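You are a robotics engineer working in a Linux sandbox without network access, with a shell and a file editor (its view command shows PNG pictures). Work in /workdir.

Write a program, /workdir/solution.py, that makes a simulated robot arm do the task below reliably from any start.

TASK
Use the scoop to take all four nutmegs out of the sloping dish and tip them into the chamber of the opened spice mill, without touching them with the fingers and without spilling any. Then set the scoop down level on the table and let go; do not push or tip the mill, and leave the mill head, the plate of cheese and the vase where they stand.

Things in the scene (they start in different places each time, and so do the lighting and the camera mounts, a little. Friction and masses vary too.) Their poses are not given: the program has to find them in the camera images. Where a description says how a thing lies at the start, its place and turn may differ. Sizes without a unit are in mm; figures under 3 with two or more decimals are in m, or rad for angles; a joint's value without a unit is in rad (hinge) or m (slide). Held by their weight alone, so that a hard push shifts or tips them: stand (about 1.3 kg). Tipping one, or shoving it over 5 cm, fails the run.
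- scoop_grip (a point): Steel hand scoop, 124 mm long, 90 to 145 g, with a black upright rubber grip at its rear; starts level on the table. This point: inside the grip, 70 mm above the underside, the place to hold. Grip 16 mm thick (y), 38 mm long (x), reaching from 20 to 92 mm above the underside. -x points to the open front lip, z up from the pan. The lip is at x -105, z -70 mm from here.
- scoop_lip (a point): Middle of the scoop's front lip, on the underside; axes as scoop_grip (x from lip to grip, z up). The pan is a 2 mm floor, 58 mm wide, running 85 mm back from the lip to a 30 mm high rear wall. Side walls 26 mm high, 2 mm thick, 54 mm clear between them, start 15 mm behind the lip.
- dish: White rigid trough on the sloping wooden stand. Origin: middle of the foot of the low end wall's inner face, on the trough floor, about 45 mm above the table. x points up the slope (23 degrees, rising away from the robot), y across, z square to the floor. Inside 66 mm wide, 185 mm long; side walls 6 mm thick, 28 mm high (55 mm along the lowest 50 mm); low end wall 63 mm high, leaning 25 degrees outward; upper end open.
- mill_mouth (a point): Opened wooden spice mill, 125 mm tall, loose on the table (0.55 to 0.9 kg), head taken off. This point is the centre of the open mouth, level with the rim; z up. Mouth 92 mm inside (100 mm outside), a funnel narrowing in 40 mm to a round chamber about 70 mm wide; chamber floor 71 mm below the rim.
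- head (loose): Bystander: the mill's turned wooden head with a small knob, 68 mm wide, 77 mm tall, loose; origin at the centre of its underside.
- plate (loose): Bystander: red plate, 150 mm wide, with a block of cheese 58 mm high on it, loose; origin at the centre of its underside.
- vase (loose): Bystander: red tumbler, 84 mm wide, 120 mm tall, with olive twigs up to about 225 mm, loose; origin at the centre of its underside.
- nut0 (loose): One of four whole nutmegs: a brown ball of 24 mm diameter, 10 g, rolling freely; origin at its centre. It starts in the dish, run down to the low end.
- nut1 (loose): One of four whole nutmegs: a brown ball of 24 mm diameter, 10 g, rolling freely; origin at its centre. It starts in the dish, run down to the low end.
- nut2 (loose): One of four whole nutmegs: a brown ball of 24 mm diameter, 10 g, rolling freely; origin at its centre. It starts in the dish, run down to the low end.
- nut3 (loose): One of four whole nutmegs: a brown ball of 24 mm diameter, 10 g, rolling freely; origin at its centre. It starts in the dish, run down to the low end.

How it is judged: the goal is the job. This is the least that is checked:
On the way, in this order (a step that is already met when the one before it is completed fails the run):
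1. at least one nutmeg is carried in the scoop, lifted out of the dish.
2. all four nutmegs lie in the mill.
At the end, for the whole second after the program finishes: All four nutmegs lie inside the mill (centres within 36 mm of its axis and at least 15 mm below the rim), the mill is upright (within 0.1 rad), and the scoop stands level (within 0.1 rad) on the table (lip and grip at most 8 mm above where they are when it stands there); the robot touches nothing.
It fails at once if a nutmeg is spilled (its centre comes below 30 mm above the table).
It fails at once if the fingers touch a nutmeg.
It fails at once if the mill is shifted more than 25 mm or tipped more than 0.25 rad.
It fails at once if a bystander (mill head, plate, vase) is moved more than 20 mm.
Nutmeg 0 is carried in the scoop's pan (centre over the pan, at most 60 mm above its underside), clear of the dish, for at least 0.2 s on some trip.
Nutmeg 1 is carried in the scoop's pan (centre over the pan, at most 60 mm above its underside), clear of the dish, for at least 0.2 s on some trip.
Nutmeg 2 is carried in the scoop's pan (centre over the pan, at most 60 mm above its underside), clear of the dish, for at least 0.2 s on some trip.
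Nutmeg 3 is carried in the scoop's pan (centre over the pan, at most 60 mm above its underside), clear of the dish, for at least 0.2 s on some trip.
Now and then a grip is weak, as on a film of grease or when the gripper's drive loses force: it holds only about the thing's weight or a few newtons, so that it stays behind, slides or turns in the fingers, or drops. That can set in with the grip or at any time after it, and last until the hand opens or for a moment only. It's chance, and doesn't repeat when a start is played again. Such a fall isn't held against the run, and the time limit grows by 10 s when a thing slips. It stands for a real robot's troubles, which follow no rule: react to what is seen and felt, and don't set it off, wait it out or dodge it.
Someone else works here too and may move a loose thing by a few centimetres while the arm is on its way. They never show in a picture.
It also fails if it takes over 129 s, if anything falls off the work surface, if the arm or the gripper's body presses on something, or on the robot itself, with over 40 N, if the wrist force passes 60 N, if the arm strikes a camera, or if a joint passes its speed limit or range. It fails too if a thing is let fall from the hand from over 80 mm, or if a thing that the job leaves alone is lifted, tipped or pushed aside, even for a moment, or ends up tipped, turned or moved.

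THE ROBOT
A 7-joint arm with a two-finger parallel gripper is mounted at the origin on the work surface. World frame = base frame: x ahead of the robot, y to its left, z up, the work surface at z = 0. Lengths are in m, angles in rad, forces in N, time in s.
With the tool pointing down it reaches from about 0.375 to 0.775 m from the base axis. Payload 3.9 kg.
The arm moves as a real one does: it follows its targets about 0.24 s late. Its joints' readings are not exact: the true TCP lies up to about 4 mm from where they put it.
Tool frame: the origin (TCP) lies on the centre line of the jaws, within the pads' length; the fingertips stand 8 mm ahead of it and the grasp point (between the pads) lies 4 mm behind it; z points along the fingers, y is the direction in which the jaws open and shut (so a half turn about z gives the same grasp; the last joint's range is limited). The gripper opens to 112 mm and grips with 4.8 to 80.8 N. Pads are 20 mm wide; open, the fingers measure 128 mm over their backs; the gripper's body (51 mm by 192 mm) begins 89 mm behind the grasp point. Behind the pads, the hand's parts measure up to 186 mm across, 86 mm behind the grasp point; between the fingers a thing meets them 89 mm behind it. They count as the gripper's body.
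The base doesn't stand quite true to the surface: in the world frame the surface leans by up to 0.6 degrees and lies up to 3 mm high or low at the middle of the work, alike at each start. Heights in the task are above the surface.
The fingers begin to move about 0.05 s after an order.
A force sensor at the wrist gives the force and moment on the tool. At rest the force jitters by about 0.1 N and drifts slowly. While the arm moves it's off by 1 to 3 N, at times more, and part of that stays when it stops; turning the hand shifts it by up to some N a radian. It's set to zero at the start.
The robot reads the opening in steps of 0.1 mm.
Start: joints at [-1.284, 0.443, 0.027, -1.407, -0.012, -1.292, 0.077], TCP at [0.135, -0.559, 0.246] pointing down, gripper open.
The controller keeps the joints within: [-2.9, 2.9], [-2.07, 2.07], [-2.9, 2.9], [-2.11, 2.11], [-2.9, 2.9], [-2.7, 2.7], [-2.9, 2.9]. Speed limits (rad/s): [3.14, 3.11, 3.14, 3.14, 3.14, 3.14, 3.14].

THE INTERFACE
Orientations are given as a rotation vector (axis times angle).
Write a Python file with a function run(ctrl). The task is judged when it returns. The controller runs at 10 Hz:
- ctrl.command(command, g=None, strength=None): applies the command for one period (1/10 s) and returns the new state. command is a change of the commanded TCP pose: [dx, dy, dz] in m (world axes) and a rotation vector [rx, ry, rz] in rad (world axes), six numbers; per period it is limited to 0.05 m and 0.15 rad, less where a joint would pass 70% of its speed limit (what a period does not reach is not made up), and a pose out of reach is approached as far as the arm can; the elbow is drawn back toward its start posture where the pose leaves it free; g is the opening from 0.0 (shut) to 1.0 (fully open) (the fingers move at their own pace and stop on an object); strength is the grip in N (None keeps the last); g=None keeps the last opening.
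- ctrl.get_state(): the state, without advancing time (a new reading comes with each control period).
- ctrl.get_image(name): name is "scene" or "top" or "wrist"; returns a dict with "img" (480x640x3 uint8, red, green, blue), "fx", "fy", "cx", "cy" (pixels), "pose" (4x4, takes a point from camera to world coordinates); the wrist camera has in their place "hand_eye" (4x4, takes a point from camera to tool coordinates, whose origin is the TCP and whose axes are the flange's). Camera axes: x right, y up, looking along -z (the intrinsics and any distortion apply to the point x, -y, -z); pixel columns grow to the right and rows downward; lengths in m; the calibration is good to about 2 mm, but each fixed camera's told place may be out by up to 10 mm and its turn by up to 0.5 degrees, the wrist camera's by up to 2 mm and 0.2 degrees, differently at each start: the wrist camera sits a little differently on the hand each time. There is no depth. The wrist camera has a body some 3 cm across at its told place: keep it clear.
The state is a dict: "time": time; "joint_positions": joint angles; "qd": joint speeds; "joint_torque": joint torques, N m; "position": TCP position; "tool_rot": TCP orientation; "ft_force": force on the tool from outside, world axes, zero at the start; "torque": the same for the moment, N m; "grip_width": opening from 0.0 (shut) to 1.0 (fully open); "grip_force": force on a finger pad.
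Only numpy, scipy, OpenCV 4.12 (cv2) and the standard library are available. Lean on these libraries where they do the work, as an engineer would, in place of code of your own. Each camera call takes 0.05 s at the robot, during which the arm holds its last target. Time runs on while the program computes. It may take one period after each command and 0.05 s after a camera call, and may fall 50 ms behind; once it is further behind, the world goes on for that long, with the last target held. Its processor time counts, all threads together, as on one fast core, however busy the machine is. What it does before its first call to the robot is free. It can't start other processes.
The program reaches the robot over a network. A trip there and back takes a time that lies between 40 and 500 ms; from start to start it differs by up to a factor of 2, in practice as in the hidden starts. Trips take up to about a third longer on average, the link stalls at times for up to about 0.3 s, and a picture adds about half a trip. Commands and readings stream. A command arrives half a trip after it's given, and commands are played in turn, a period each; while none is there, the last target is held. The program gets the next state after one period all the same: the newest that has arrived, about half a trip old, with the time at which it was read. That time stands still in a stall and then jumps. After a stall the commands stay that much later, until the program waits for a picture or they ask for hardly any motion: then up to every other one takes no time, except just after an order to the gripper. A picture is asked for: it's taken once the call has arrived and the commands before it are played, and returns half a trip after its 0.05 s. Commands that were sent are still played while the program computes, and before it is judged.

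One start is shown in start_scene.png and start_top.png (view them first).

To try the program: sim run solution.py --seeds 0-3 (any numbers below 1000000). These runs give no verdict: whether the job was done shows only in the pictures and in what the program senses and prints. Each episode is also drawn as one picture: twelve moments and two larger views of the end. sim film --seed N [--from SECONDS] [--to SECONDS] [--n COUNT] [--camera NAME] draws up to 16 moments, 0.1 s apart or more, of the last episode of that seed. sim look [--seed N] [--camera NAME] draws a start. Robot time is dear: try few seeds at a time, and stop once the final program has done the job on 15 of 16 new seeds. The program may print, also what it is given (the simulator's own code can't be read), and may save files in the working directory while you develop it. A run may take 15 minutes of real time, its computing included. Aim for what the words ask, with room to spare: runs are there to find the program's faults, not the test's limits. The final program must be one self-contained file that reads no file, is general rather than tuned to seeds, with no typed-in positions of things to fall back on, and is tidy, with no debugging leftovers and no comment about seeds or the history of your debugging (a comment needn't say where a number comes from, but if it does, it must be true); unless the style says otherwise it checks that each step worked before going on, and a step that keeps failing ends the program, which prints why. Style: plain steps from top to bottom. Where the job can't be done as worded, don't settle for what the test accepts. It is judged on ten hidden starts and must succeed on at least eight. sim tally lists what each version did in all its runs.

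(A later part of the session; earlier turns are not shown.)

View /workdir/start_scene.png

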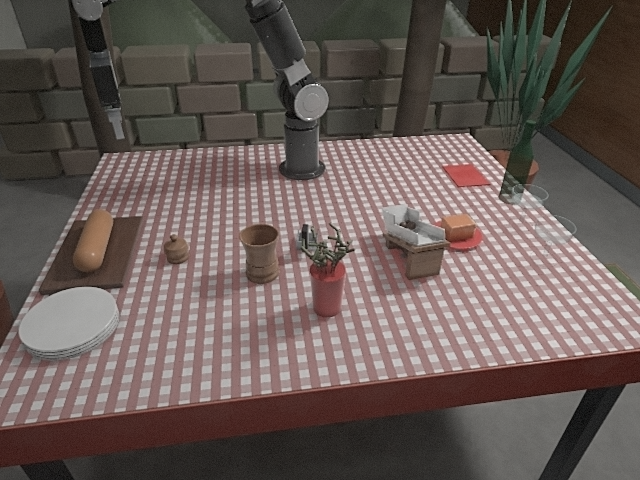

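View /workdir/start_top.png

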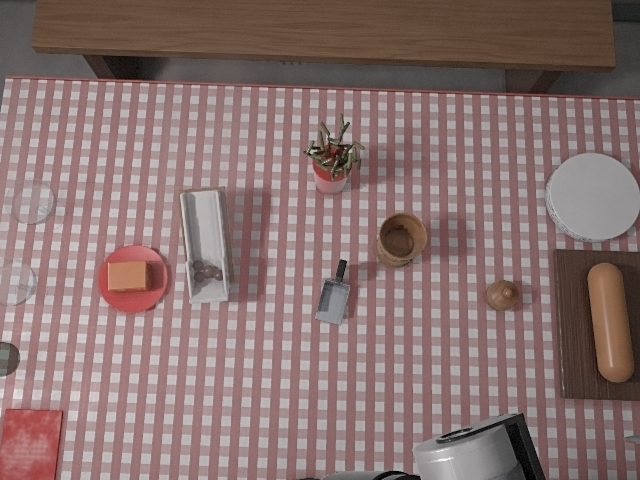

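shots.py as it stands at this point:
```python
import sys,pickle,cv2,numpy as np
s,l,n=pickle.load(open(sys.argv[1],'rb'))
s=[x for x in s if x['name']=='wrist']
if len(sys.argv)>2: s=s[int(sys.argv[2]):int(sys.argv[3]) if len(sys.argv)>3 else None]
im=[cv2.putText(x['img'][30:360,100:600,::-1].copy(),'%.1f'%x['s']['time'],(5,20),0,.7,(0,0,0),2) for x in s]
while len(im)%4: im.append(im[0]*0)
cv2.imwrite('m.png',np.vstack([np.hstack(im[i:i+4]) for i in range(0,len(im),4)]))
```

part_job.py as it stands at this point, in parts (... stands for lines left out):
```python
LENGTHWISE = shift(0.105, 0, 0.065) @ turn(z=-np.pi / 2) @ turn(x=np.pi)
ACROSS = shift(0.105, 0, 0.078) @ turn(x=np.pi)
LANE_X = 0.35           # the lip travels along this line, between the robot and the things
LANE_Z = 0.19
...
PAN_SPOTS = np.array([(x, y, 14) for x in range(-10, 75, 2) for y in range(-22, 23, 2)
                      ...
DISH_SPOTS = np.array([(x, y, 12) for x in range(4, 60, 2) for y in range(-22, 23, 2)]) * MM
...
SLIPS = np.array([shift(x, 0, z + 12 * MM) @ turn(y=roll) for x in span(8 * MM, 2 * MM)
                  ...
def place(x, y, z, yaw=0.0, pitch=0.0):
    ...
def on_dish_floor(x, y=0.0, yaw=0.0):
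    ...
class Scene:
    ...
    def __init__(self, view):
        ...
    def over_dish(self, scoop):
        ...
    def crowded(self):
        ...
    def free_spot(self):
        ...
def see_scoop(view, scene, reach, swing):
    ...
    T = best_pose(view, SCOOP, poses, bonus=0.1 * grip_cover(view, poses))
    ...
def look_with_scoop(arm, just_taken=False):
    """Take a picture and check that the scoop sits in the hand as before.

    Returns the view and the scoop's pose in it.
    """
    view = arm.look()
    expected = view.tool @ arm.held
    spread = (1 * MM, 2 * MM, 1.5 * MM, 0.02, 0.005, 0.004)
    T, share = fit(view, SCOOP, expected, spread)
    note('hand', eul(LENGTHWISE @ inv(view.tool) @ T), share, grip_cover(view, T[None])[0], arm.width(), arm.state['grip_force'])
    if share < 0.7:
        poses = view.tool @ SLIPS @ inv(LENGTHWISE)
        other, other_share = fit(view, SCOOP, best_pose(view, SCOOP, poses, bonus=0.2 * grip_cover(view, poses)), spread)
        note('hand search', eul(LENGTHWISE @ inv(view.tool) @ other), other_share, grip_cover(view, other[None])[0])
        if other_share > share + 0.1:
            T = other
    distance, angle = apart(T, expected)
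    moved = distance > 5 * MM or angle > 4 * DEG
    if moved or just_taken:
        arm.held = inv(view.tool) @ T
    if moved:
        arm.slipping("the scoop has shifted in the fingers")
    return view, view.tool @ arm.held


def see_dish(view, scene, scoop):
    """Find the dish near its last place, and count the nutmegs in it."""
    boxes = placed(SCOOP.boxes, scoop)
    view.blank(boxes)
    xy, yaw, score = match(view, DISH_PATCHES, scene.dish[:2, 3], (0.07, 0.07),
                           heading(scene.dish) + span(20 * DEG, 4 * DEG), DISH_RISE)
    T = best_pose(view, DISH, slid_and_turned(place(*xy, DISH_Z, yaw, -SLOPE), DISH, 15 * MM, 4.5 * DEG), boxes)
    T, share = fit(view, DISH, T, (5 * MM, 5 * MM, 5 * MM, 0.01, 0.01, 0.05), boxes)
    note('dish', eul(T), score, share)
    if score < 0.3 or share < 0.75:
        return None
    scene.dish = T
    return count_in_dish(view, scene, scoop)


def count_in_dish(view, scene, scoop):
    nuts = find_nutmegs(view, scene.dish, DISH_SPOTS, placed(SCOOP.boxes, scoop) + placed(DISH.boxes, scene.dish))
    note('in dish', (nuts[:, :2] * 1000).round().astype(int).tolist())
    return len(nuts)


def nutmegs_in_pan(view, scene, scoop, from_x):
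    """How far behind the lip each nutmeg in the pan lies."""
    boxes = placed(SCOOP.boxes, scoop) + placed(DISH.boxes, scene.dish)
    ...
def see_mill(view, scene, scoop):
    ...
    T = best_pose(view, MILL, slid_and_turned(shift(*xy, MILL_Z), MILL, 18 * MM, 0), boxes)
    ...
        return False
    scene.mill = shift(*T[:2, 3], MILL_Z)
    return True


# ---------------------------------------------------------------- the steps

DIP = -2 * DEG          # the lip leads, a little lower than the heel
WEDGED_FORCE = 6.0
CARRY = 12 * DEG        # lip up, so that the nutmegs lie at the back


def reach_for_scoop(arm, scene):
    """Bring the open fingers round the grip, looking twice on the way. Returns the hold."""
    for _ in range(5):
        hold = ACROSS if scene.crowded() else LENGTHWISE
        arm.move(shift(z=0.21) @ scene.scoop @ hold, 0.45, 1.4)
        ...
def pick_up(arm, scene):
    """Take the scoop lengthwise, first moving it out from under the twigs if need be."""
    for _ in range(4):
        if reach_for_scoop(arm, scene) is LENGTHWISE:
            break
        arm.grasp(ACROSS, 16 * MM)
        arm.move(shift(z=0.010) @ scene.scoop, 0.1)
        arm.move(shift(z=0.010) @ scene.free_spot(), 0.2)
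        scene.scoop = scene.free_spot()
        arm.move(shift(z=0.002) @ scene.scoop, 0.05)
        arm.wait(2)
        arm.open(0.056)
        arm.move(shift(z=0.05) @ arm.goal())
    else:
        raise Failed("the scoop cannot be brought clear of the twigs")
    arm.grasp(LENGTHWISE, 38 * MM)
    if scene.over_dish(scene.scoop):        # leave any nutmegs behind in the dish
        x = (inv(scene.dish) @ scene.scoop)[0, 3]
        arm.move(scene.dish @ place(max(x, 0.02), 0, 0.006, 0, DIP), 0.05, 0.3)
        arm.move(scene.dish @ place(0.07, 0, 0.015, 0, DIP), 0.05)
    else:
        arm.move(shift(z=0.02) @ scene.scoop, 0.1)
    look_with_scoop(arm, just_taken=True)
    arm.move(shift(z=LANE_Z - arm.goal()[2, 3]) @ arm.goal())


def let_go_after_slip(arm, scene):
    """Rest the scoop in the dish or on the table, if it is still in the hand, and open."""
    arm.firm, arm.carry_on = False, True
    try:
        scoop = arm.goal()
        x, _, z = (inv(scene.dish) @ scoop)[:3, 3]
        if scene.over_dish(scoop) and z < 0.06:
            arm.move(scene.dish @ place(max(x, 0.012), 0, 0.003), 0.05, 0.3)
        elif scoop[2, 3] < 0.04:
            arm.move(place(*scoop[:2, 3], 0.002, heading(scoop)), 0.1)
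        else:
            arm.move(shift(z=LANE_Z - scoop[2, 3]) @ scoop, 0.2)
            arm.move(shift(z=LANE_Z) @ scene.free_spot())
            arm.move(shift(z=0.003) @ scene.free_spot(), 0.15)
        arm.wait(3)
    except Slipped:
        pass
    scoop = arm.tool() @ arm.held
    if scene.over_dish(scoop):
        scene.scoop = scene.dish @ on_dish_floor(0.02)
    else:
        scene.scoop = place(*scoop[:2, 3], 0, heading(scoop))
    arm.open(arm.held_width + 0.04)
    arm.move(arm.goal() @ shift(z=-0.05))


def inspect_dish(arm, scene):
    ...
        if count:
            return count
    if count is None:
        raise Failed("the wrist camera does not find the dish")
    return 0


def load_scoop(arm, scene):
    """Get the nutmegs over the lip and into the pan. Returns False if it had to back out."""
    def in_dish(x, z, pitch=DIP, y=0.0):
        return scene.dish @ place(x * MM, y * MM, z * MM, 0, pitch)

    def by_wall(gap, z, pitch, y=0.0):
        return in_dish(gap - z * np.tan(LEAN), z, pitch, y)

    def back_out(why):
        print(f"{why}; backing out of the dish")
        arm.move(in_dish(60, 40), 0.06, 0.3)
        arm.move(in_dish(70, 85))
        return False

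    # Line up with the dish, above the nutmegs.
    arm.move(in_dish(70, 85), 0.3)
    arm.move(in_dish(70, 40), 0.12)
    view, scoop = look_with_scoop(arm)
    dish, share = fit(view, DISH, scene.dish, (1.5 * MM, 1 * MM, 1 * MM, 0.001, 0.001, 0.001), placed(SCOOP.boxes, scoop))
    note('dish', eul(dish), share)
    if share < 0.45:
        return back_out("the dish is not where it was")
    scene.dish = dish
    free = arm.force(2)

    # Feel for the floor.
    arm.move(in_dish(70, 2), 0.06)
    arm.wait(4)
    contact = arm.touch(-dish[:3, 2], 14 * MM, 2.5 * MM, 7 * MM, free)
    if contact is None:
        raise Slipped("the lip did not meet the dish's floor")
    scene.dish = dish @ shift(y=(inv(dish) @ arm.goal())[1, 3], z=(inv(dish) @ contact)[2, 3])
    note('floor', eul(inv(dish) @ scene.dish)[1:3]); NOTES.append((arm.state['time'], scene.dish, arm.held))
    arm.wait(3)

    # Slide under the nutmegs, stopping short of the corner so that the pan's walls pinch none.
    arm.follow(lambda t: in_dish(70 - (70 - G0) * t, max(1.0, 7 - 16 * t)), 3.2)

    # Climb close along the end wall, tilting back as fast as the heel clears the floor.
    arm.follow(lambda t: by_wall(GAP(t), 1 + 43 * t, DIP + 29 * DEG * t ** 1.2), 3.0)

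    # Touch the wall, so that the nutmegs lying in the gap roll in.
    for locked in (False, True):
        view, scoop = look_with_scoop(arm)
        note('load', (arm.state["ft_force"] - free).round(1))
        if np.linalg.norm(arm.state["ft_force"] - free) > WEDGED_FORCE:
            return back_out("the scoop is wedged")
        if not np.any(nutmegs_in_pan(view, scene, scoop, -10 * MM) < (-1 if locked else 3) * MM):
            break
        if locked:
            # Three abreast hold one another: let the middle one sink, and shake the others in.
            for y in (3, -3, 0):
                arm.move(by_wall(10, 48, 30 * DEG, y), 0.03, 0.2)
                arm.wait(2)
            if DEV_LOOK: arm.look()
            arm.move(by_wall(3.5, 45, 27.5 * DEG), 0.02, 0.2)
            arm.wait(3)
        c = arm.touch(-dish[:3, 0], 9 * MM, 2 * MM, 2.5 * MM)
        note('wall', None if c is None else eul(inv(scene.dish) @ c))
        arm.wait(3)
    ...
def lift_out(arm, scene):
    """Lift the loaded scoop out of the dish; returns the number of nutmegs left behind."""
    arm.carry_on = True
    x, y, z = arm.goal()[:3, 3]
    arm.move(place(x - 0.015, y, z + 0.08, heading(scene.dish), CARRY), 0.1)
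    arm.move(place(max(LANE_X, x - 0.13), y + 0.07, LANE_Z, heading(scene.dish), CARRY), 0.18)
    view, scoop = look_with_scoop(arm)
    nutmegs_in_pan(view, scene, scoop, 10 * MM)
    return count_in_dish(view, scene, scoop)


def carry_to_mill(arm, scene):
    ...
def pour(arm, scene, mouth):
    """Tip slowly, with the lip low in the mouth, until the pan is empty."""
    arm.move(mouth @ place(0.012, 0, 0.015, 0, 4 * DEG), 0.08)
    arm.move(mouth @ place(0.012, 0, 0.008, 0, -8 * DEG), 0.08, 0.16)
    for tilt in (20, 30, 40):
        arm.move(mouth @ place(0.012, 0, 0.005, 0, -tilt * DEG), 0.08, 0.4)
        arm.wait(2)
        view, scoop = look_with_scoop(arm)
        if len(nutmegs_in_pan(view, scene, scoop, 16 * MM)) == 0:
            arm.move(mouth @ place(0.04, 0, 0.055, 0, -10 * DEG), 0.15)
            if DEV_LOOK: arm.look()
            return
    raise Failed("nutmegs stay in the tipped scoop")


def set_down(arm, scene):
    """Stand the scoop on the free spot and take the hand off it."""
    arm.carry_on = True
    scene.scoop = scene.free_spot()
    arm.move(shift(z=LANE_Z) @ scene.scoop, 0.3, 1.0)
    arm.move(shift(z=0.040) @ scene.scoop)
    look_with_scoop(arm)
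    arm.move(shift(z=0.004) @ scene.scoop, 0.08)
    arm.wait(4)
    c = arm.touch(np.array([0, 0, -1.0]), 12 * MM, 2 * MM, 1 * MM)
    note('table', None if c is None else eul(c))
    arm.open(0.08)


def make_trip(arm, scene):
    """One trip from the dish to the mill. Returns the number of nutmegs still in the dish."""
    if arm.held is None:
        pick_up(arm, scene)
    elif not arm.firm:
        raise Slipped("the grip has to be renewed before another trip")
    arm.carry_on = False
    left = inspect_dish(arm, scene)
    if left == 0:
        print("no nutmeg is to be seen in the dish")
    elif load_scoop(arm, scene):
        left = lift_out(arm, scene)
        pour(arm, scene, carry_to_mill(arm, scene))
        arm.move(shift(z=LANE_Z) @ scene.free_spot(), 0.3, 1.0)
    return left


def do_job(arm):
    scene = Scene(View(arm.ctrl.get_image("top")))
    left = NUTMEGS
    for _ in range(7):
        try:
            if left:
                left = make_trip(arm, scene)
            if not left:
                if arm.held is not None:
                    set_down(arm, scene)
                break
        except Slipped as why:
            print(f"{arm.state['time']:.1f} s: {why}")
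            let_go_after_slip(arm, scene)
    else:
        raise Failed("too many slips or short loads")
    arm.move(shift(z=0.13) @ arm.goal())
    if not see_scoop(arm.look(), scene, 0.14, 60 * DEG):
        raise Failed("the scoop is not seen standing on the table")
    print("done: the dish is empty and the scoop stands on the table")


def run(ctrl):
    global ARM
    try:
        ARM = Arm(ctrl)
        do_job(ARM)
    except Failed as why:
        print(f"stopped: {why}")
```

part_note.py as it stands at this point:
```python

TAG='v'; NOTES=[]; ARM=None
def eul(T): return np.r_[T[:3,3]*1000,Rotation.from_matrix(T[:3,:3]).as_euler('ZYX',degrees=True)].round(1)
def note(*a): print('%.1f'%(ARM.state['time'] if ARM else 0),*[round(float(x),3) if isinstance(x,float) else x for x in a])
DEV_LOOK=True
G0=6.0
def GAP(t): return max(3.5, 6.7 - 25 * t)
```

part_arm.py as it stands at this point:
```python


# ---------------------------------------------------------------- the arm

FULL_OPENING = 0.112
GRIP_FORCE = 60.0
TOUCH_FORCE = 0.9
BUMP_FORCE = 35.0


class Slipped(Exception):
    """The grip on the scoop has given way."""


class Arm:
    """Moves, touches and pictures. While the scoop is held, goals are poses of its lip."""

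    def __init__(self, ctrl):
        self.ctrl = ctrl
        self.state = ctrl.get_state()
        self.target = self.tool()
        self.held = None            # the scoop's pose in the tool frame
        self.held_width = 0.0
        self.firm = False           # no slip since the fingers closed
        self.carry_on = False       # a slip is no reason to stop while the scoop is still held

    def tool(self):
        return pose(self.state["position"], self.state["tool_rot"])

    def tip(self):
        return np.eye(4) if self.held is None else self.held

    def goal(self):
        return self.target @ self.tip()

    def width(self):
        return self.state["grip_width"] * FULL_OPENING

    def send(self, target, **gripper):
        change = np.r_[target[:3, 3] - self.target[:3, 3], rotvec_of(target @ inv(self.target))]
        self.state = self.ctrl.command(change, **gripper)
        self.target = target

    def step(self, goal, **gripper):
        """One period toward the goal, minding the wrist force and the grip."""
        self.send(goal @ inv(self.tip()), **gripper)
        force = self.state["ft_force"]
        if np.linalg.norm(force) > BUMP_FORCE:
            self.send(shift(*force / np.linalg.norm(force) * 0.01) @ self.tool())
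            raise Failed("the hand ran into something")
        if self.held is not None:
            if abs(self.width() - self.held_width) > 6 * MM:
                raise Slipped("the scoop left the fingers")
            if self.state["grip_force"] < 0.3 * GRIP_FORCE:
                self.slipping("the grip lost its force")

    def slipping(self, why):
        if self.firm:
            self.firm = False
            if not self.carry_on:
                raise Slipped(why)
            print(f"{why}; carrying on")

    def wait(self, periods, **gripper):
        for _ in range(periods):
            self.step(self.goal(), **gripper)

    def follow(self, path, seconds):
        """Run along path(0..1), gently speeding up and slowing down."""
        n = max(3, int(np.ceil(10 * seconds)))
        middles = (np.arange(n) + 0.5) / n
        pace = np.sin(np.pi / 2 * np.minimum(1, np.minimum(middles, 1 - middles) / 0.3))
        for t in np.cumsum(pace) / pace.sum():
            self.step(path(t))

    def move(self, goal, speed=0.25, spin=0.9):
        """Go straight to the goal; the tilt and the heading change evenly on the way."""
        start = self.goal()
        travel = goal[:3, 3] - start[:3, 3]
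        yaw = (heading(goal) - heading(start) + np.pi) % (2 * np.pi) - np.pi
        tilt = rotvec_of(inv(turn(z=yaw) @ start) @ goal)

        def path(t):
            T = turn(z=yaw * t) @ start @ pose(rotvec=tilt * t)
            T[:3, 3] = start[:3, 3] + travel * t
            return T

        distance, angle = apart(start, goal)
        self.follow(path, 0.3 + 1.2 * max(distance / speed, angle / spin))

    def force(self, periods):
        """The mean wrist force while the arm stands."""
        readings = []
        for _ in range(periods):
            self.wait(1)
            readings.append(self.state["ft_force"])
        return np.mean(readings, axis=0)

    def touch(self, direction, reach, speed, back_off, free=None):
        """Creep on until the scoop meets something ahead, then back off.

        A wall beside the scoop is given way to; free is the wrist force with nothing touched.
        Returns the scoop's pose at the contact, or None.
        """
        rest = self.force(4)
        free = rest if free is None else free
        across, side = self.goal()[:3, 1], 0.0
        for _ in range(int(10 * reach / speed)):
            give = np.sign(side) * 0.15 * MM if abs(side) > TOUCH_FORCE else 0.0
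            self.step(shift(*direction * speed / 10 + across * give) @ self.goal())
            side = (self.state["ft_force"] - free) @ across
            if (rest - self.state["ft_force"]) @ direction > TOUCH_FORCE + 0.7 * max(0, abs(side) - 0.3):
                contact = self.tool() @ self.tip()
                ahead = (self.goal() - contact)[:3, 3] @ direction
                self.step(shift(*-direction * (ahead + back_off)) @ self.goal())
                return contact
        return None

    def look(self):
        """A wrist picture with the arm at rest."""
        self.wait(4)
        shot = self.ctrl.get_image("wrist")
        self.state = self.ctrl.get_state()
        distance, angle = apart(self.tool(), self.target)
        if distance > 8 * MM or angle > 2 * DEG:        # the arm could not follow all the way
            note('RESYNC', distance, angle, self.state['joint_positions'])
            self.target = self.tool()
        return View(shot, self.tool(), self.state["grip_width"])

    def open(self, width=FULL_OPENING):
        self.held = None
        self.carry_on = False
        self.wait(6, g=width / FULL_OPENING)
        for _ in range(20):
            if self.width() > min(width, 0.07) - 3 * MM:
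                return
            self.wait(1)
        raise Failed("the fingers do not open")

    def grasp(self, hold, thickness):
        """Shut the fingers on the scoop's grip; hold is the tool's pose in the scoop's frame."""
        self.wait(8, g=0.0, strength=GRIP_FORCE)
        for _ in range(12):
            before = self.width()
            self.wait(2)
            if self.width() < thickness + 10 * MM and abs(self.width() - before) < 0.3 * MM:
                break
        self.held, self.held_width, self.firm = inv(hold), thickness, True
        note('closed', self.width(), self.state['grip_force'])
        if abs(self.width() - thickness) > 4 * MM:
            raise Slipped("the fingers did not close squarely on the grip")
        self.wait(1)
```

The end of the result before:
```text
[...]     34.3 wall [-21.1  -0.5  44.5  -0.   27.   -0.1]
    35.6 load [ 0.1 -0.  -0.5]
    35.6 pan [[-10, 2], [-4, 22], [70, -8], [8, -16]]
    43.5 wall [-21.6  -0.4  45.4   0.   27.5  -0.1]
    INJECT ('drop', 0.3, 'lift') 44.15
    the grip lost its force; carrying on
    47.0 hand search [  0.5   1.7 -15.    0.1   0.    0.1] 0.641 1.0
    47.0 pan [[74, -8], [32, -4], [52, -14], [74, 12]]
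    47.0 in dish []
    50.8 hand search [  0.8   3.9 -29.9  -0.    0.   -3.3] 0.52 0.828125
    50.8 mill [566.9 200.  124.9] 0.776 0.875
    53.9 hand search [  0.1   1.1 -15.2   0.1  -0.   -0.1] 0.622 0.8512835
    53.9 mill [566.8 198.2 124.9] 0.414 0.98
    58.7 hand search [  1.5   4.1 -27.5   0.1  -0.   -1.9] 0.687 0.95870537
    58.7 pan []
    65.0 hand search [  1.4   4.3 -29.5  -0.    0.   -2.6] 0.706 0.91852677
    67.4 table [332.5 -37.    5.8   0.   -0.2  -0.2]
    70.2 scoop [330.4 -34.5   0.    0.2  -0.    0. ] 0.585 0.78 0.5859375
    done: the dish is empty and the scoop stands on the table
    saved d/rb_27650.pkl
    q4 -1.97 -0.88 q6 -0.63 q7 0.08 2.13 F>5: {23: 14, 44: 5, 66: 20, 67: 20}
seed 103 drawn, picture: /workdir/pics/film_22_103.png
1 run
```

```bash
cd /workdir; python3 shots.py d/ra_25412.pkl 2 6; cp m.png m1.png; python3 shots.py d/ra_28957.pkl 2 6; cp m.png m2.png; python3 shots.py d/rb_27650.pkl 6; python3 -c "
import cv2,numpy as np
cv2.imwrite('m.png',np.vstack([cv2.imread(f) for f in ('m1.png','m2.png','m.png')]))"; sim film --seed 1 --from 11.7 --to 13.2 --n 8 --camera scene
```

View /workdir/m.png

```text
picture: /workdir/pics/part_5_1.png
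```

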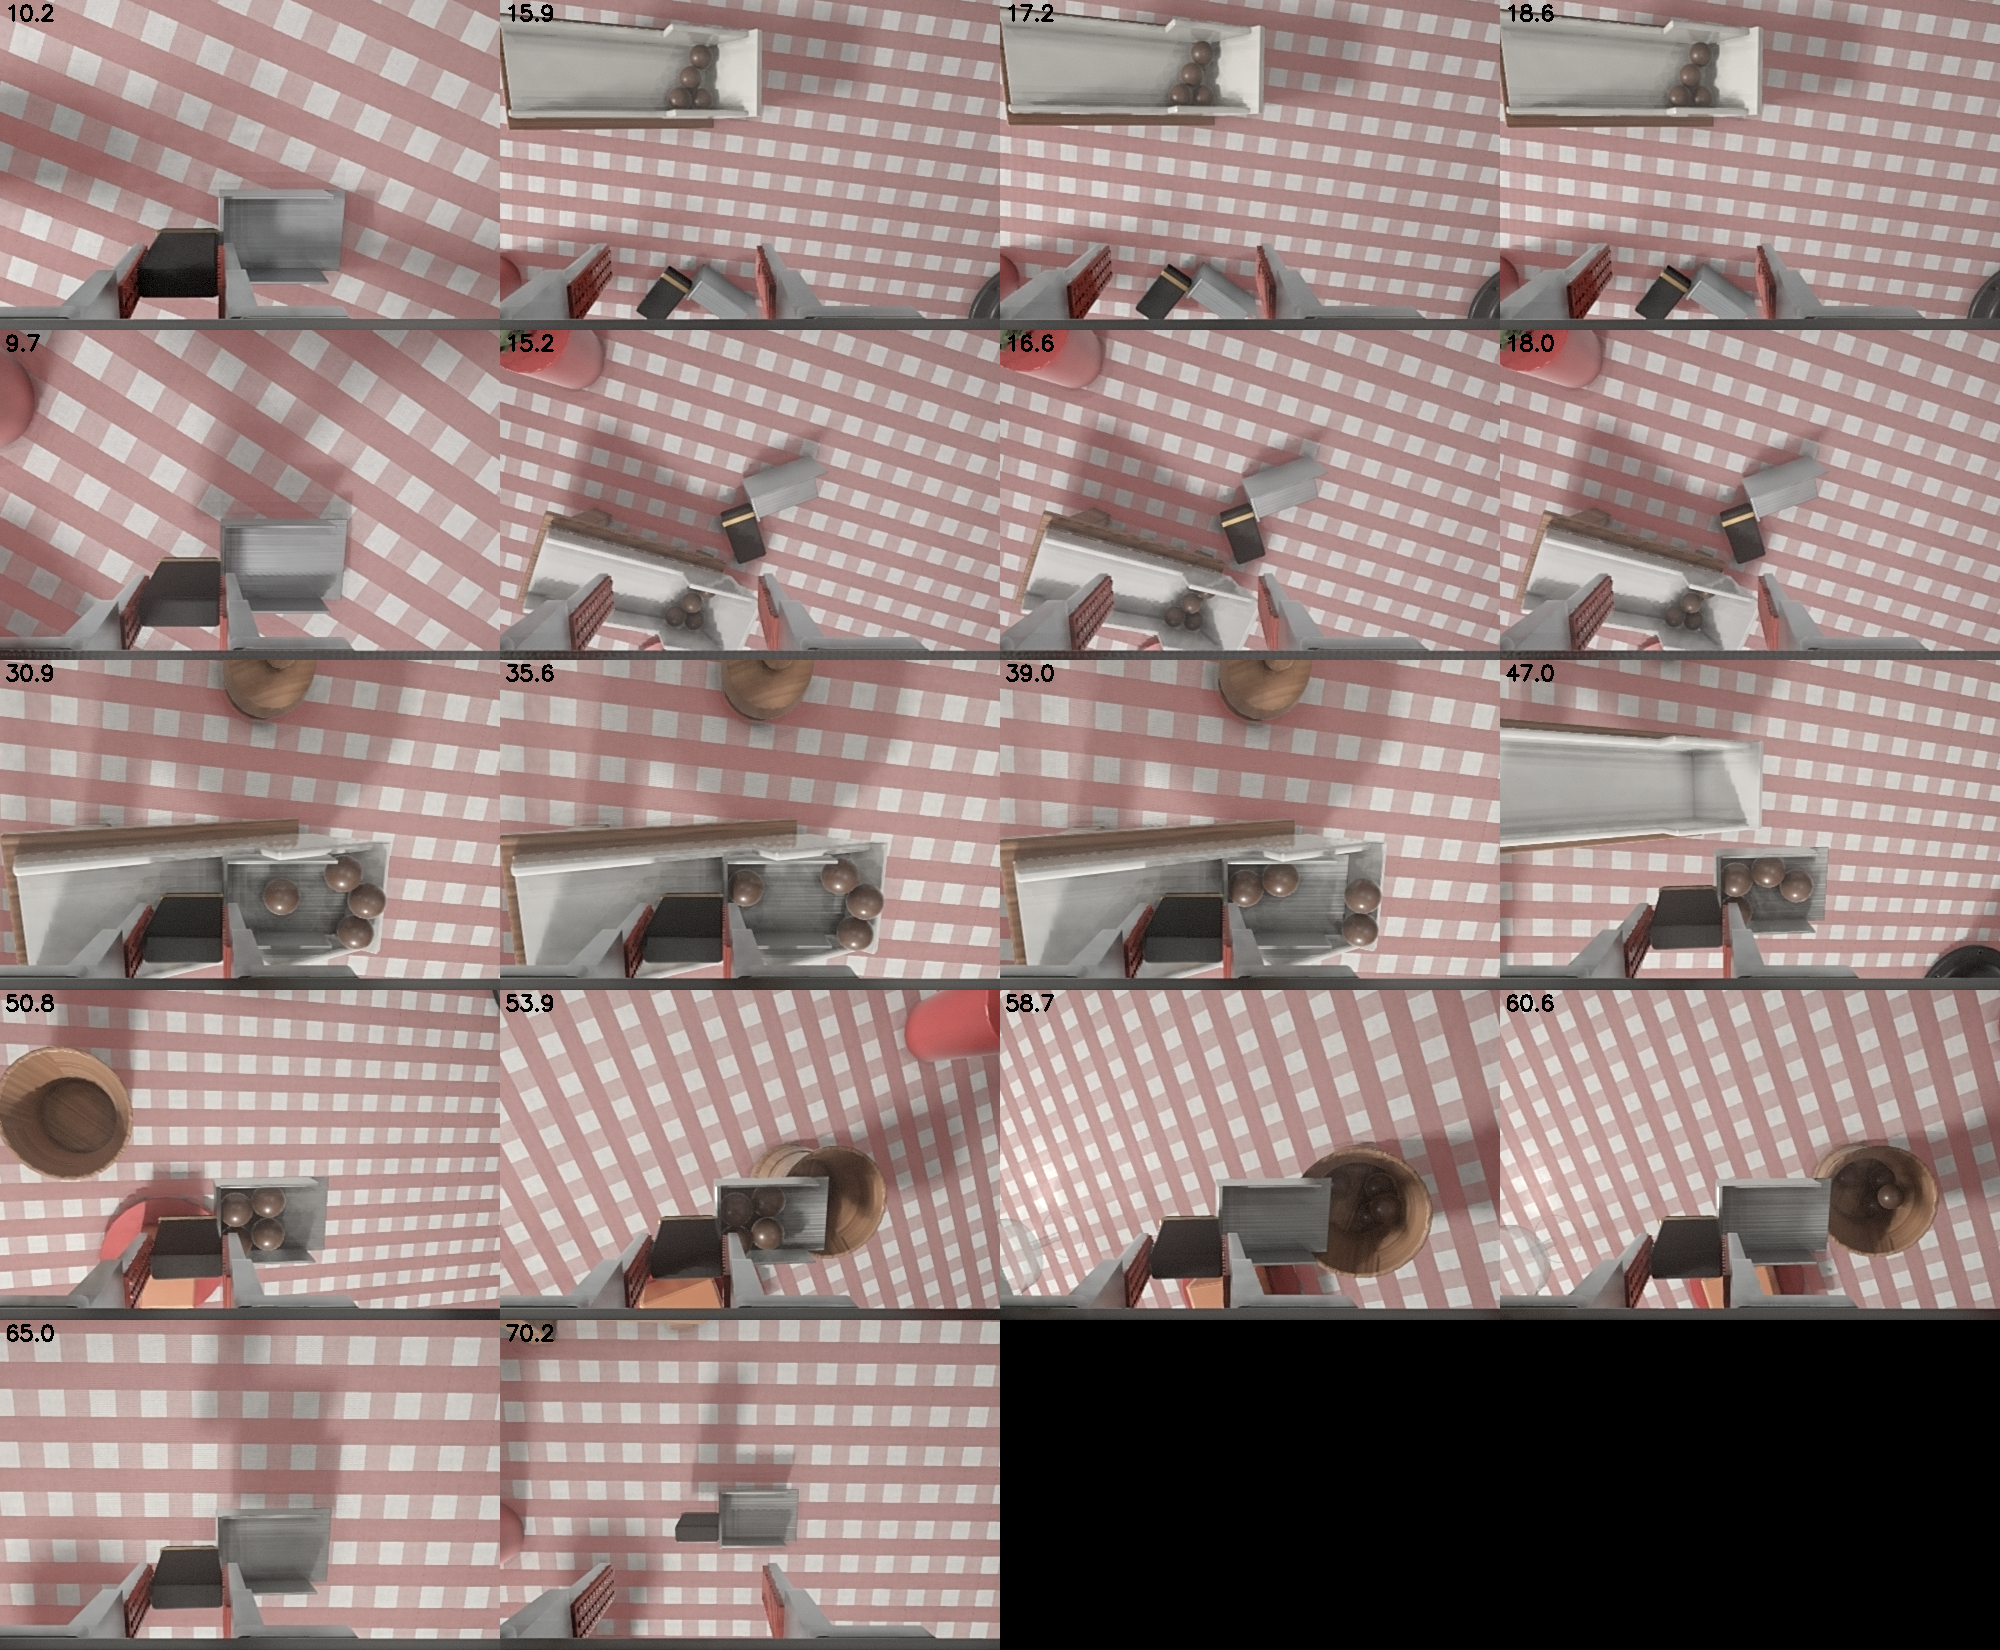

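```bash
cd /workdir; python3 - <<'E'
import re
def rep(a,b):
    global s
    assert s.count(a)==1,a
    s=s.replace(a,b)
s=open('part_job.py').read()
rep('''        elif scoop[2, 3] < 0.04:
            arm.move(place(*scoop[:2, 3], 0.002, heading(scoop)), 0.1)''','''        elif scoop[2, 3] < 0.04 or (above_its_place and not scene.over_dish(scoop)):
            arm.move(place(*scoop[:2, 3], 0.003, heading(scoop)), 0.15)''')
rep('''        if scene.over_dish(scoop) and z < 0.06:''','''        above_its_place = np.linalg.norm((scoop - scene.scoop)[:2, 3]) < 0.015
        if scene.over_dish(scoop) and z < 0.06:''')
rep('''out of the dish; returns the number of nutmegs left behind."""''','''out of the dish. Returns the nutmegs seen aboard and left behind."""''')
rep('''    nutmegs_in_pan(view, scene, scoop, 10 * MM)
    return count_in_dish(view, scene, scoop)''','''    return len(nutmegs_in_pan(view, scene, scoop, 10 * MM)), count_in_dish(view, scene, scoop)''')
rep('''        left = lift_out(arm, scene)
        pour(arm, scene, carry_to_mill(arm, scene))
        arm.move(shift(z=LANE_Z) @ scene.free_spot(), 0.3, 1.0)
    return left''','''        aboard, behind = lift_out(arm, scene)
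        arm.say(f"of {left} nutmegs, {aboard} seen in the scoop and {behind} in the dish")
        if aboard or behind < left:
            pour(arm, scene, carry_to_mill(arm, scene))
            arm.move(shift(z=LANE_Z) @ scene.free_spot(), 0.3, 1.0)
        left = max(behind, left - aboard)       # any not accounted for are looked for again
    return left''')
rep("Returns the number of nutmegs still in the dish.","Returns how many nutmegs may still be in the dish.")
rep('''    arm.move(mouth @ place(0.012, 0, 0.015, 0, 4 * DEG), 0.08)''','''    mouth = shift(z=arm.doubt()) @ mouth
    arm.move(mouth @ place(0.012, 0, 0.015, 0, 4 * DEG), 0.08)''')
rep('''            arm.move(mouth @ place(0.04, 0, 0.055''','''            arm.say("poured; the pan is empty")
            arm.move(mouth @ place(0.04, 0, 0.055''')
rep('''    arm.move(shift(z=0.004) @ scene.scoop, 0.08)
    arm.wait(4)
    c = arm.touch(np.array([0, 0, -1.0]), 12 * MM, 2 * MM, 1 * MM)
    note('table', None if c is None else eul(c))
''','''    arm.move(shift(z=0.004 + arm.doubt()) @ scene.scoop, 0.08)
    arm.wait(4)
    if arm.touch(np.array([0, 0, -1.0]), 12 * MM + 2 * arm.doubt(), 2 * MM, 1 * MM) is None:
        arm.say("the table was not felt, though the scoop should be down on it")
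''')
rep('''        c = arm.touch(-dish[:3, 0], 9 * MM, 2 * MM, 2.5 * MM)
        note('wall', None if c is None else eul(inv(scene.dish) @ c))
''','''        arm.touch(-dish[:3, 0], 9 * MM, 2 * MM, 2.5 * MM)
''')
rep('''            for y in (3, -3, 0):''','''            arm.say("nutmegs are locked at the lip; shaking them in")
            for y in (3, -3, 0):''')
rep("(70 - G0) * t","64 * t"); rep("GAP(t)","max(3.5, 6.7 - 25 * t)")
rep('''print(f"{why}; backing out of the dish")''','''arm.say(f"{why}; backing out of the dish")''')
rep('''print("no nutmeg is''','''arm.say("no nutmeg is''')
rep('''print(f"{arm.state['time']:.1f} s: {why}")''','''arm.say(f"{why}; letting go to grip again")''')
rep('''print("done:''','''arm.say("done:''')
rep('''        arm.grasp(ACROSS, 16 * MM)''','''        arm.say("the twigs are in the way; moving the scoop out first")
        arm.grasp(ACROSS, 16 * MM)''')
rep('''def load_scoop(arm, scene):
    """Get the nutmegs over the lip and into the pan. Returns False if it had to back out."""
    def in_dish(x, z, pitch=DIP, y=0.0):
''','''def load_scoop(arm, scene):
    """Get the nutmegs over the lip and into the pan. Returns False if it had to back out."""
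    def in_dish(x, z, pitch=DIP, y=0.0):        # the lip's place in the dish, in mm
''')
rep('''DIP = -2 * DEG          # the lip leads, a little lower than the heel
WEDGED_FORCE = 6.0
''','''WEDGED_FORCE = 6.0
DIP = -2 * DEG          # the lip leads, a little lower than the heel
''')
rep('''def count_in_dish(view, scene, scoop):
    nuts = find_nutmegs(view, scene.dish, DISH_SPOTS, placed(SCOOP.boxes, scoop) + placed(DISH.boxes, scene.dish))
''','''def count_in_dish(view, scene, scoop):
    boxes = placed(SCOOP.boxes, scoop) + placed(DISH.boxes, scene.dish)
    nuts = find_nutmegs(view, scene.dish, DISH_SPOTS, boxes)
''')
rep('''        other, other_share = fit(view, SCOOP, best_pose(view, SCOOP, poses, bonus=0.2 * grip_cover(view, poses)), spread)
''','''        other = best_pose(view, SCOOP, poses, bonus=0.2 * grip_cover(view, poses))
        other, other_share = fit(view, SCOOP, other, spread)
''')
rep('''    T = best_pose(view, DISH, slid_and_turned(place(*xy, DISH_Z, yaw, -SLOPE), DISH, 15 * MM, 4.5 * DEG), boxes)
''','''    poses = slid_and_turned(place(*xy, DISH_Z, yaw, -SLOPE), DISH, 15 * MM, 4.5 * DEG)
    T = best_pose(view, DISH, poses, boxes)
''')
rep('''    dish, share = fit(view, DISH, scene.dish, (1.5 * MM, 1 * MM, 1 * MM, 0.001, 0.001, 0.001), placed(SCOOP.boxes, scoop))
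''','''    spread = (1.5 * MM, 1 * MM, 1 * MM, 0.001, 0.001, 0.001)
    dish, share = fit(view, DISH, scene.dish, spread, placed(SCOOP.boxes, scoop))
''')
rep('''"""Find the dish near its last place, and count the nutmegs in it."""''','''"""Find the dish near its last place. Returns the number of nutmegs in it, or None."""''')
rep('''    global ARM
    try:
        ARM = Arm(ctrl)
        do_job(ARM)
    except Failed as why:
        print(f"stopped: {why}")''','''    arm = Arm(ctrl)
    try:
        do_job(arm)
    except Failed as why:
        arm.say(f"stopped: {why}")''')
open('part_job.py','w').write(s)
s=open('part_arm.py').read()
rep('''            print(f"{why}; carrying on")
''','''            self.say(f"{why}; carrying on")

    def doubt(self):
        """Extra clearance under a scoop that has slipped."""
        return 0.0 if self.firm else 8 * MM
''')
rep('''    def tool(self):''','''    def say(self, text):
        print(f"{self.state['time']:5.1f} s: {text}")

    def tool(self):''')
open('part_arm.py','w').write(s)
E
cat > mksol.sh <<'E'
cat part_vision.py part_arm.py part_job.py | grep -v '^ *note(\|if DEV_LOOK' > solution.py
E
sh mksol.sh; python3 -c "import solution"; python3 -m pyflakes solution.py 2>/dev/null; awk 'length>120' solution.py; wc -l solution.py; sed -n '/- finding the things/,$p' solution.py
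```

```text
918 solution.py
# ---------------------------------------------------------------- finding the things

# Tool poses in the scoop's frame. Held lengthwise, the scoop's pitch is set by the pads and
# the wrist camera sees the pan. Held across, the hand takes less room behind it.
LENGTHWISE = shift(0.105, 0, 0.065) @ turn(z=-np.pi / 2) @ turn(x=np.pi)
ACROSS = shift(0.105, 0, 0.078) @ turn(x=np.pi)

LANE_X = 0.35           # the lip travels along this line, between the robot and the things
LANE_Z = 0.19

# Where a nutmeg's centre can be, in the scoop's frame and in the dish's.
PAN_SPOTS = np.array([(x, y, 14) for x in range(-10, 75, 2) for y in range(-22, 23, 2)
                      if x < 10 or abs(y) <= 16]) * MM
DISH_SPOTS = np.array([(x, y, 12) for x in range(4, 60, 2) for y in range(-22, 23, 2)]) * MM

# How the scoop can shift between the pads, in the tool frame.
SLIPS = np.array([shift(x, 0, z + 12 * MM) @ turn(y=roll) for x in span(8 * MM, 2 * MM)
                  for z in span(21 * MM, 3 * MM) for roll in span(24 * DEG, 1.5 * DEG)])


def place(x, y, z, yaw=0.0, pitch=0.0):
    """A pose whose x axis has this heading; a positive pitch raises the scoop's lip."""
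    return shift(x, y, z) @ turn(z=yaw) @ turn(y=pitch)


def on_dish_floor(x, y=0.0, yaw=0.0):
    """The scoop lying in the dish; for x below zero its lip rests on the end wall."""
    z = max(0.0, -x / np.tan(LEAN))
    return place(x, y, z, yaw, np.arcsin(z / 0.087))


class Scene:
    """Where the things were last seen, starting from the top picture."""

    def __init__(self, view):
        centre, reach, headings = (0.58, 0.0), (0.30, 0.42), span(40 * DEG, 4 * DEG)
        xy, yaw, dish_score = match(view, DISH_PATCHES, centre, reach, headings)
        self.dish = place(*xy, DISH_Z, yaw, -SLOPE)
        view.blank(placed(DISH_BULK, self.dish))
        xy, yaw, scoop_score = match(view, SCOOP_PATCHES, centre, reach, headings)
        self.scoop = place(*xy, 0, yaw)
        xy, _, mill_score = match(view, MILL_PATCHES, centre, reach)
        self.mill = shift(*xy, MILL_Z)
        self.twigs, _, twig_score = match(view, TWIG_PATCHES, centre, reach)
        if min(dish_score, scoop_score, mill_score) < 0.25 or twig_score < 0.05:
            raise Failed("the dish, scoop, mill and vase are not all in the top picture")

    def over_dish(self, scoop):
        x, y, _ = apply(inv(self.dish), scoop[:3, 3])
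        return -0.04 < x < 0.13 and abs(y) < 0.02

    def crowded(self):
        """Would the hand brush the twigs if it took the scoop lengthwise from the table?"""
        twigs = apply(inv(self.scoop @ LENGTHWISE), np.r_[self.twigs, 0])[:2]
        gap = np.linalg.norm(np.maximum(np.abs(twigs) - (0.026, 0.096), 0))
        return gap < 0.075 and not self.over_dish(self.scoop)

    def free_spot(self):
        return place(LANE_X - 0.02, (self.dish[1, 3] + self.mill[1, 3]) / 2, 0)


def see_scoop(view, scene, reach, swing):
    """Find the scoop, lying in the dish or standing on the table. Returns whether it is seen."""
    if scene.over_dish(scene.scoop):
        poses = scene.dish @ np.array([on_dish_floor(x * MM, y * MM, yaw * DEG) for x in range(-22, 90)
                                       for y in range(-6, 7, 2) for yaw in (-3, 0, 3)])
        T = best_pose(view, SCOOP, poses, bonus=0.1 * grip_cover(view, poses))
        T, share = fit(view, SCOOP, T, (3 * MM, 3 * MM, 1 * MM, 0.01, 0.01, 0.03))
        if share > 0.55 and grip_cover(view, T[None])[0] > 0.4:
            scene.scoop = T
            return True
    view.blank(placed(DISH_BULK, scene.dish) + view.boxes[1:])
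    xy, yaw, score = match(view, SCOOP_PATCHES, scene.scoop[:2, 3], (reach, reach),
                           heading(scene.scoop) + span(swing, 4 * DEG))
    poses = slid_and_turned(place(*xy, 0, yaw), SCOOP, 9 * MM, 13.5 * DEG)
    T = best_pose(view, SCOOP, poses, bonus=0.1 * grip_cover(view, poses))
    T, share = fit(view, SCOOP, T, (5 * MM, 5 * MM, 0.2 * MM, 0.002, 0.002, 0.05))
    if score < 0.25 or share < 0.5:
        return False
    scene.scoop = T
    return True


def look_with_scoop(arm, just_taken=False):
    """Take a picture and check that the scoop sits in the hand as before.

    Returns the view and the scoop's pose in it.
    """
    view = arm.look()
    expected = view.tool @ arm.held
    spread = (1 * MM, 2 * MM, 1.5 * MM, 0.02, 0.005, 0.004)
    T, share = fit(view, SCOOP, expected, spread)
    if share < 0.7:
        poses = view.tool @ SLIPS @ inv(LENGTHWISE)
        other = best_pose(view, SCOOP, poses, bonus=0.2 * grip_cover(view, poses))
        other, other_share = fit(view, SCOOP, other, spread)
        if other_share > share + 0.1:
            T = other
    distance, angle = apart(T, expected)
    moved = distance > 5 * MM or angle > 4 * DEG
    if moved or just_taken:
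        arm.held = inv(view.tool) @ T
    if moved:
        arm.slipping("the scoop has shifted in the fingers")
    return view, view.tool @ arm.held


def see_dish(view, scene, scoop):
    """Find the dish near its last place. Returns the number of nutmegs in it, or None."""
    boxes = placed(SCOOP.boxes, scoop)
    view.blank(boxes)
    xy, yaw, score = match(view, DISH_PATCHES, scene.dish[:2, 3], (0.07, 0.07),
                           heading(scene.dish) + span(20 * DEG, 4 * DEG), DISH_RISE)
    poses = slid_and_turned(place(*xy, DISH_Z, yaw, -SLOPE), DISH, 15 * MM, 4.5 * DEG)
    T = best_pose(view, DISH, poses, boxes)
    T, share = fit(view, DISH, T, (5 * MM, 5 * MM, 5 * MM, 0.01, 0.01, 0.05), boxes)
    if score < 0.3 or share < 0.75:
        return None
    scene.dish = T
    return count_in_dish(view, scene, scoop)


def count_in_dish(view, scene, scoop):
    boxes = placed(SCOOP.boxes, scoop) + placed(DISH.boxes, scene.dish)
    nuts = find_nutmegs(view, scene.dish, DISH_SPOTS, boxes)
    return len(nuts)


def nutmegs_in_pan(view, scene, scoop, from_x):
    """How far behind the lip each nutmeg in the pan lies."""
    boxes = placed(SCOOP.boxes, scoop) + placed(DISH.boxes, scene.dish)
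    nuts = find_nutmegs(view, scoop, PAN_SPOTS[PAN_SPOTS[:, 0] >= from_x], boxes)
    return nuts[:, 0]


def see_mill(view, scene, scoop):
    """Find the mill's rim near its last place. Returns whether it is seen."""
    boxes = placed(SCOOP.boxes, scoop)
    view.blank(boxes + view.boxes[1:])
    xy, _, score = match(view, MILL_PATCHES, scene.mill[:2, 3], (0.07, 0.07))
    T = best_pose(view, MILL, slid_and_turned(shift(*xy, MILL_Z), MILL, 18 * MM, 0), boxes)
    T, share = fit(view, MILL, T, (5 * MM, 5 * MM, 1 * MM, 0.005, 0.005, 0.001), boxes)
    if score < 0.15 or share < 0.6:
        return False
    scene.mill = shift(*T[:2, 3], MILL_Z)
    return True


# ---------------------------------------------------------------- the steps

WEDGED_FORCE = 6.0
DIP = -2 * DEG          # the lip leads, a little lower than the heel
CARRY = 12 * DEG        # lip up, so that the nutmegs lie at the back


def reach_for_scoop(arm, scene):
    """Bring the open fingers round the grip, looking twice on the way. Returns the hold."""
    for _ in range(5):
        hold = ACROSS if scene.crowded() else LENGTHWISE
        arm.move(shift(z=0.21) @ scene.scoop @ hold, 0.45, 1.4)
        view = arm.look()
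        twigs, _, score = match(view, TWIG_PATCHES, scene.twigs, (0.06, 0.06))
        if score > 0.1:
            scene.twigs = twigs
        seen = see_scoop(view, scene, 0.14, 60 * DEG)
        for _ in range(3):
            if not seen or (hold is LENGTHWISE and scene.crowded()):
                break
            before = scene.scoop
            arm.wait(1, g=1.0 if hold is LENGTHWISE else 0.5)
            arm.move(before @ shift(z=0.055) @ hold)
            seen = see_scoop(arm.look(), scene, 0.07, 24 * DEG)
            if seen and apart(before, scene.scoop)[0] < 10 * MM:
                arm.move(scene.scoop @ hold, 0.1)
                arm.wait(2)
                return hold
    raise Failed("the scoop is not to be found upright and at rest")


def pick_up(arm, scene):
    """Take the scoop lengthwise, first moving it out from under the twigs if need be."""
    for _ in range(4):
        if reach_for_scoop(arm, scene) is LENGTHWISE:
            break
        arm.say("the twigs are in the way; moving the scoop out first")
        arm.grasp(ACROSS, 16 * MM)
        arm.move(shift(z=0.010) @ scene.scoop, 0.1)
        arm.move(shift(z=0.010) @ scene.free_spot(), 0.2)
        scene.scoop = scene.free_spot()
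        arm.move(shift(z=0.002) @ scene.scoop, 0.05)
        arm.wait(2)
        arm.open(0.056)
        arm.move(shift(z=0.05) @ arm.goal())
    else:
        raise Failed("the scoop cannot be brought clear of the twigs")
    arm.grasp(LENGTHWISE, 38 * MM)
    if scene.over_dish(scene.scoop):        # leave any nutmegs behind in the dish
        x = (inv(scene.dish) @ scene.scoop)[0, 3]
        arm.move(scene.dish @ place(max(x, 0.02), 0, 0.006, 0, DIP), 0.05, 0.3)
        arm.move(scene.dish @ place(0.07, 0, 0.015, 0, DIP), 0.05)
    else:
        arm.move(shift(z=0.02) @ scene.scoop, 0.1)
    look_with_scoop(arm, just_taken=True)
    arm.move(shift(z=LANE_Z - arm.goal()[2, 3]) @ arm.goal())


def let_go_after_slip(arm, scene):
    """Rest the scoop in the dish or on the table, if it is still in the hand, and open."""
    arm.firm, arm.carry_on = False, True
    try:
        scoop = arm.goal()
        x, _, z = (inv(scene.dish) @ scoop)[:3, 3]
        above_its_place = np.linalg.norm((scoop - scene.scoop)[:2, 3]) < 0.015
        if scene.over_dish(scoop) and z < 0.06:
            arm.move(scene.dish @ place(max(x, 0.012), 0, 0.003), 0.05, 0.3)
        elif scoop[2, 3] < 0.04 or (above_its_place and not scene.over_dish(scoop)):
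            arm.move(place(*scoop[:2, 3], 0.003, heading(scoop)), 0.15)
        else:
            arm.move(shift(z=LANE_Z - scoop[2, 3]) @ scoop, 0.2)
            arm.move(shift(z=LANE_Z) @ scene.free_spot())
            arm.move(shift(z=0.003) @ scene.free_spot(), 0.15)
        arm.wait(3)
    except Slipped:
        pass
    scoop = arm.tool() @ arm.held
    if scene.over_dish(scoop):
        scene.scoop = scene.dish @ on_dish_floor(0.02)
    else:
        scene.scoop = place(*scoop[:2, 3], 0, heading(scoop))
    arm.open(arm.held_width + 0.04)
    arm.move(arm.goal() @ shift(z=-0.05))


def inspect_dish(arm, scene):
    """Go beside the dish, find it, and return the number of nutmegs in it."""
    for aside in (0.07, 0.10, 0.085):
        x, y = scene.dish[:2, 3]
        arm.move(place(max(LANE_X, x - 0.12), y + aside, LANE_Z, heading(scene.dish), -15 * DEG), 0.3)
        view, scoop = look_with_scoop(arm)
        count = see_dish(view, scene, scoop)
        if count:
            return count
    if count is None:
        raise Failed("the wrist camera does not find the dish")
    return 0


def load_scoop(arm, scene):
    """Get the nutmegs over the lip and into the pan. Returns False if it had to back out."""
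    def in_dish(x, z, pitch=DIP, y=0.0):        # the lip's place in the dish, in mm
        return scene.dish @ place(x * MM, y * MM, z * MM, 0, pitch)

    def by_wall(gap, z, pitch, y=0.0):
        return in_dish(gap - z * np.tan(LEAN), z, pitch, y)

    def back_out(why):
        arm.say(f"{why}; backing out of the dish")
        arm.move(in_dish(60, 40), 0.06, 0.3)
        arm.move(in_dish(70, 85))
        return False

    # Line up with the dish, above the nutmegs.
    arm.move(in_dish(70, 85), 0.3)
    arm.move(in_dish(70, 40), 0.12)
    view, scoop = look_with_scoop(arm)
    spread = (1.5 * MM, 1 * MM, 1 * MM, 0.001, 0.001, 0.001)
    dish, share = fit(view, DISH, scene.dish, spread, placed(SCOOP.boxes, scoop))
    if share < 0.45:
        return back_out("the dish is not where it was")
    scene.dish = dish
    free = arm.force(2)

    # Feel for the floor.
    arm.move(in_dish(70, 2), 0.06)
    arm.wait(4)
    contact = arm.touch(-dish[:3, 2], 14 * MM, 2.5 * MM, 7 * MM, free)
    if contact is None:
        raise Slipped("the lip did not meet the dish's floor")
    scene.dish = dish @ shift(y=(inv(dish) @ arm.goal())[1, 3], z=(inv(dish) @ contact)[2, 3])
    arm.wait(3)

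    # Slide under the nutmegs, stopping short of the corner so that the pan's walls pinch none.
    arm.follow(lambda t: in_dish(70 - 64 * t, max(1.0, 7 - 16 * t)), 3.2)

    # Climb close along the end wall, tilting back as fast as the heel clears the floor.
    arm.follow(lambda t: by_wall(max(3.5, 6.7 - 25 * t), 1 + 43 * t, DIP + 29 * DEG * t ** 1.2), 3.0)

    # Touch the wall, so that the nutmegs lying in the gap roll in.
    for locked in (False, True):
        view, scoop = look_with_scoop(arm)
        if np.linalg.norm(arm.state["ft_force"] - free) > WEDGED_FORCE:
            return back_out("the scoop is wedged")
        if not np.any(nutmegs_in_pan(view, scene, scoop, -10 * MM) < (-1 if locked else 3) * MM):
            break
        if locked:
            # Three abreast hold one another: let the middle one sink, and shake the others in.
            arm.say("nutmegs are locked at the lip; shaking them in")
            for y in (3, -3, 0):
                arm.move(by_wall(10, 48, 30 * DEG, y), 0.03, 0.2)
                arm.wait(2)
            arm.move(by_wall(3.5, 45, 27.5 * DEG), 0.02, 0.2)
            arm.wait(3)
        arm.touch(-dish[:3, 0], 9 * MM, 2 * MM, 2.5 * MM)
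        arm.wait(3)
    return True


def lift_out(arm, scene):
    """Lift the loaded scoop out of the dish. Returns the nutmegs seen aboard and left behind."""
    arm.carry_on = True
    x, y, z = arm.goal()[:3, 3]
    arm.move(place(x - 0.015, y, z + 0.08, heading(scene.dish), CARRY), 0.1)
    arm.move(place(max(LANE_X, x - 0.13), y + 0.07, LANE_Z, heading(scene.dish), CARRY), 0.18)
    view, scoop = look_with_scoop(arm)
    return len(nutmegs_in_pan(view, scene, scoop, 10 * MM)), count_in_dish(view, scene, scoop)


def carry_to_mill(arm, scene):
    """Bring the lip over the mill's mouth. Returns the mouth's pose, turned as the scoop is."""
    for _ in range(4):
        x, y = scene.mill[:2, 3]
        arm.move(place(max(LANE_X, x - 0.19), y + 0.06, LANE_Z, 0, CARRY), 0.25, 0.8)
        view, scoop = look_with_scoop(arm)
        if not see_mill(view, scene, scoop):
            continue
        # The grip swings away from the vase, and further round for a mill at arm's length.
        before = scene.mill
        x, y = before[:2, 3]
        swing = np.interp(np.hypot(x, y), (0.55, 0.65), (40 * DEG, 58 * DEG))
        yaw = np.arctan2(y, x) + np.sign(y - scene.twigs[1]) * swing
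        arm.move(before @ turn(z=yaw) @ place(0.015, 0, 0.04, 0, 8 * DEG), 0.18, 0.8)
        view, scoop = look_with_scoop(arm)
        if see_mill(view, scene, scoop) and apart(before, scene.mill)[0] < 0.05:
            return scene.mill @ turn(z=yaw)
    raise Failed("the wrist camera does not find the mill")


def pour(arm, scene, mouth):
    """Tip slowly, with the lip low in the mouth, until the pan is empty."""
    mouth = shift(z=arm.doubt()) @ mouth
    arm.move(mouth @ place(0.012, 0, 0.015, 0, 4 * DEG), 0.08)
    arm.move(mouth @ place(0.012, 0, 0.008, 0, -8 * DEG), 0.08, 0.16)
    for tilt in (20, 30, 40):
        arm.move(mouth @ place(0.012, 0, 0.005, 0, -tilt * DEG), 0.08, 0.4)
        arm.wait(2)
        view, scoop = look_with_scoop(arm)
        if len(nutmegs_in_pan(view, scene, scoop, 16 * MM)) == 0:
            arm.say("poured; the pan is empty")
            arm.move(mouth @ place(0.04, 0, 0.055, 0, -10 * DEG), 0.15)
            return
    raise Failed("nutmegs stay in the tipped scoop")


def set_down(arm, scene):
    """Stand the scoop on the free spot and take the hand off it."""
    arm.carry_on = True
    scene.scoop = scene.free_spot()
    arm.move(shift(z=LANE_Z) @ scene.scoop, 0.3, 1.0)
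    arm.move(shift(z=0.040) @ scene.scoop)
    look_with_scoop(arm)
    arm.move(shift(z=0.004 + arm.doubt()) @ scene.scoop, 0.08)
    arm.wait(4)
    if arm.touch(np.array([0, 0, -1.0]), 12 * MM + 2 * arm.doubt(), 2 * MM, 1 * MM) is None:
        arm.say("the table was not felt, though the scoop should be down on it")
    arm.open(0.08)


def make_trip(arm, scene):
    """One trip from the dish to the mill. Returns how many nutmegs may still be in the dish."""
    if arm.held is None:
        pick_up(arm, scene)
    elif not arm.firm:
        raise Slipped("the grip has to be renewed before another trip")
    arm.carry_on = False
    left = inspect_dish(arm, scene)
    if left == 0:
        arm.say("no nutmeg is to be seen in the dish")
    elif load_scoop(arm, scene):
        aboard, behind = lift_out(arm, scene)
        arm.say(f"of {left} nutmegs, {aboard} seen in the scoop and {behind} in the dish")
        if aboard or behind < left:
            pour(arm, scene, carry_to_mill(arm, scene))
            arm.move(shift(z=LANE_Z) @ scene.free_spot(), 0.3, 1.0)
        left = max(behind, left - aboard)       # any not accounted for are looked for again
    return left


def do_job(arm):
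    scene = Scene(View(arm.ctrl.get_image("top")))
    left = NUTMEGS
    for _ in range(7):
        try:
            if left:
                left = make_trip(arm, scene)
            if not left:
                if arm.held is not None:
                    set_down(arm, scene)
                break
        except Slipped as why:
            arm.say(f"{why}; letting go to grip again")
            let_go_after_slip(arm, scene)
    else:
        raise Failed("too many slips or short loads")
    arm.move(shift(z=0.13) @ arm.goal())
    if not see_scoop(arm.look(), scene, 0.14, 60 * DEG):
        raise Failed("the scoop is not seen standing on the table")
    arm.say("done: the dish is empty and the scoop stands on the table")


def run(ctrl):
    arm = Arm(ctrl)
    try:
        do_job(arm)
    except Failed as why:
        arm.say(f"stopped: {why}")
```

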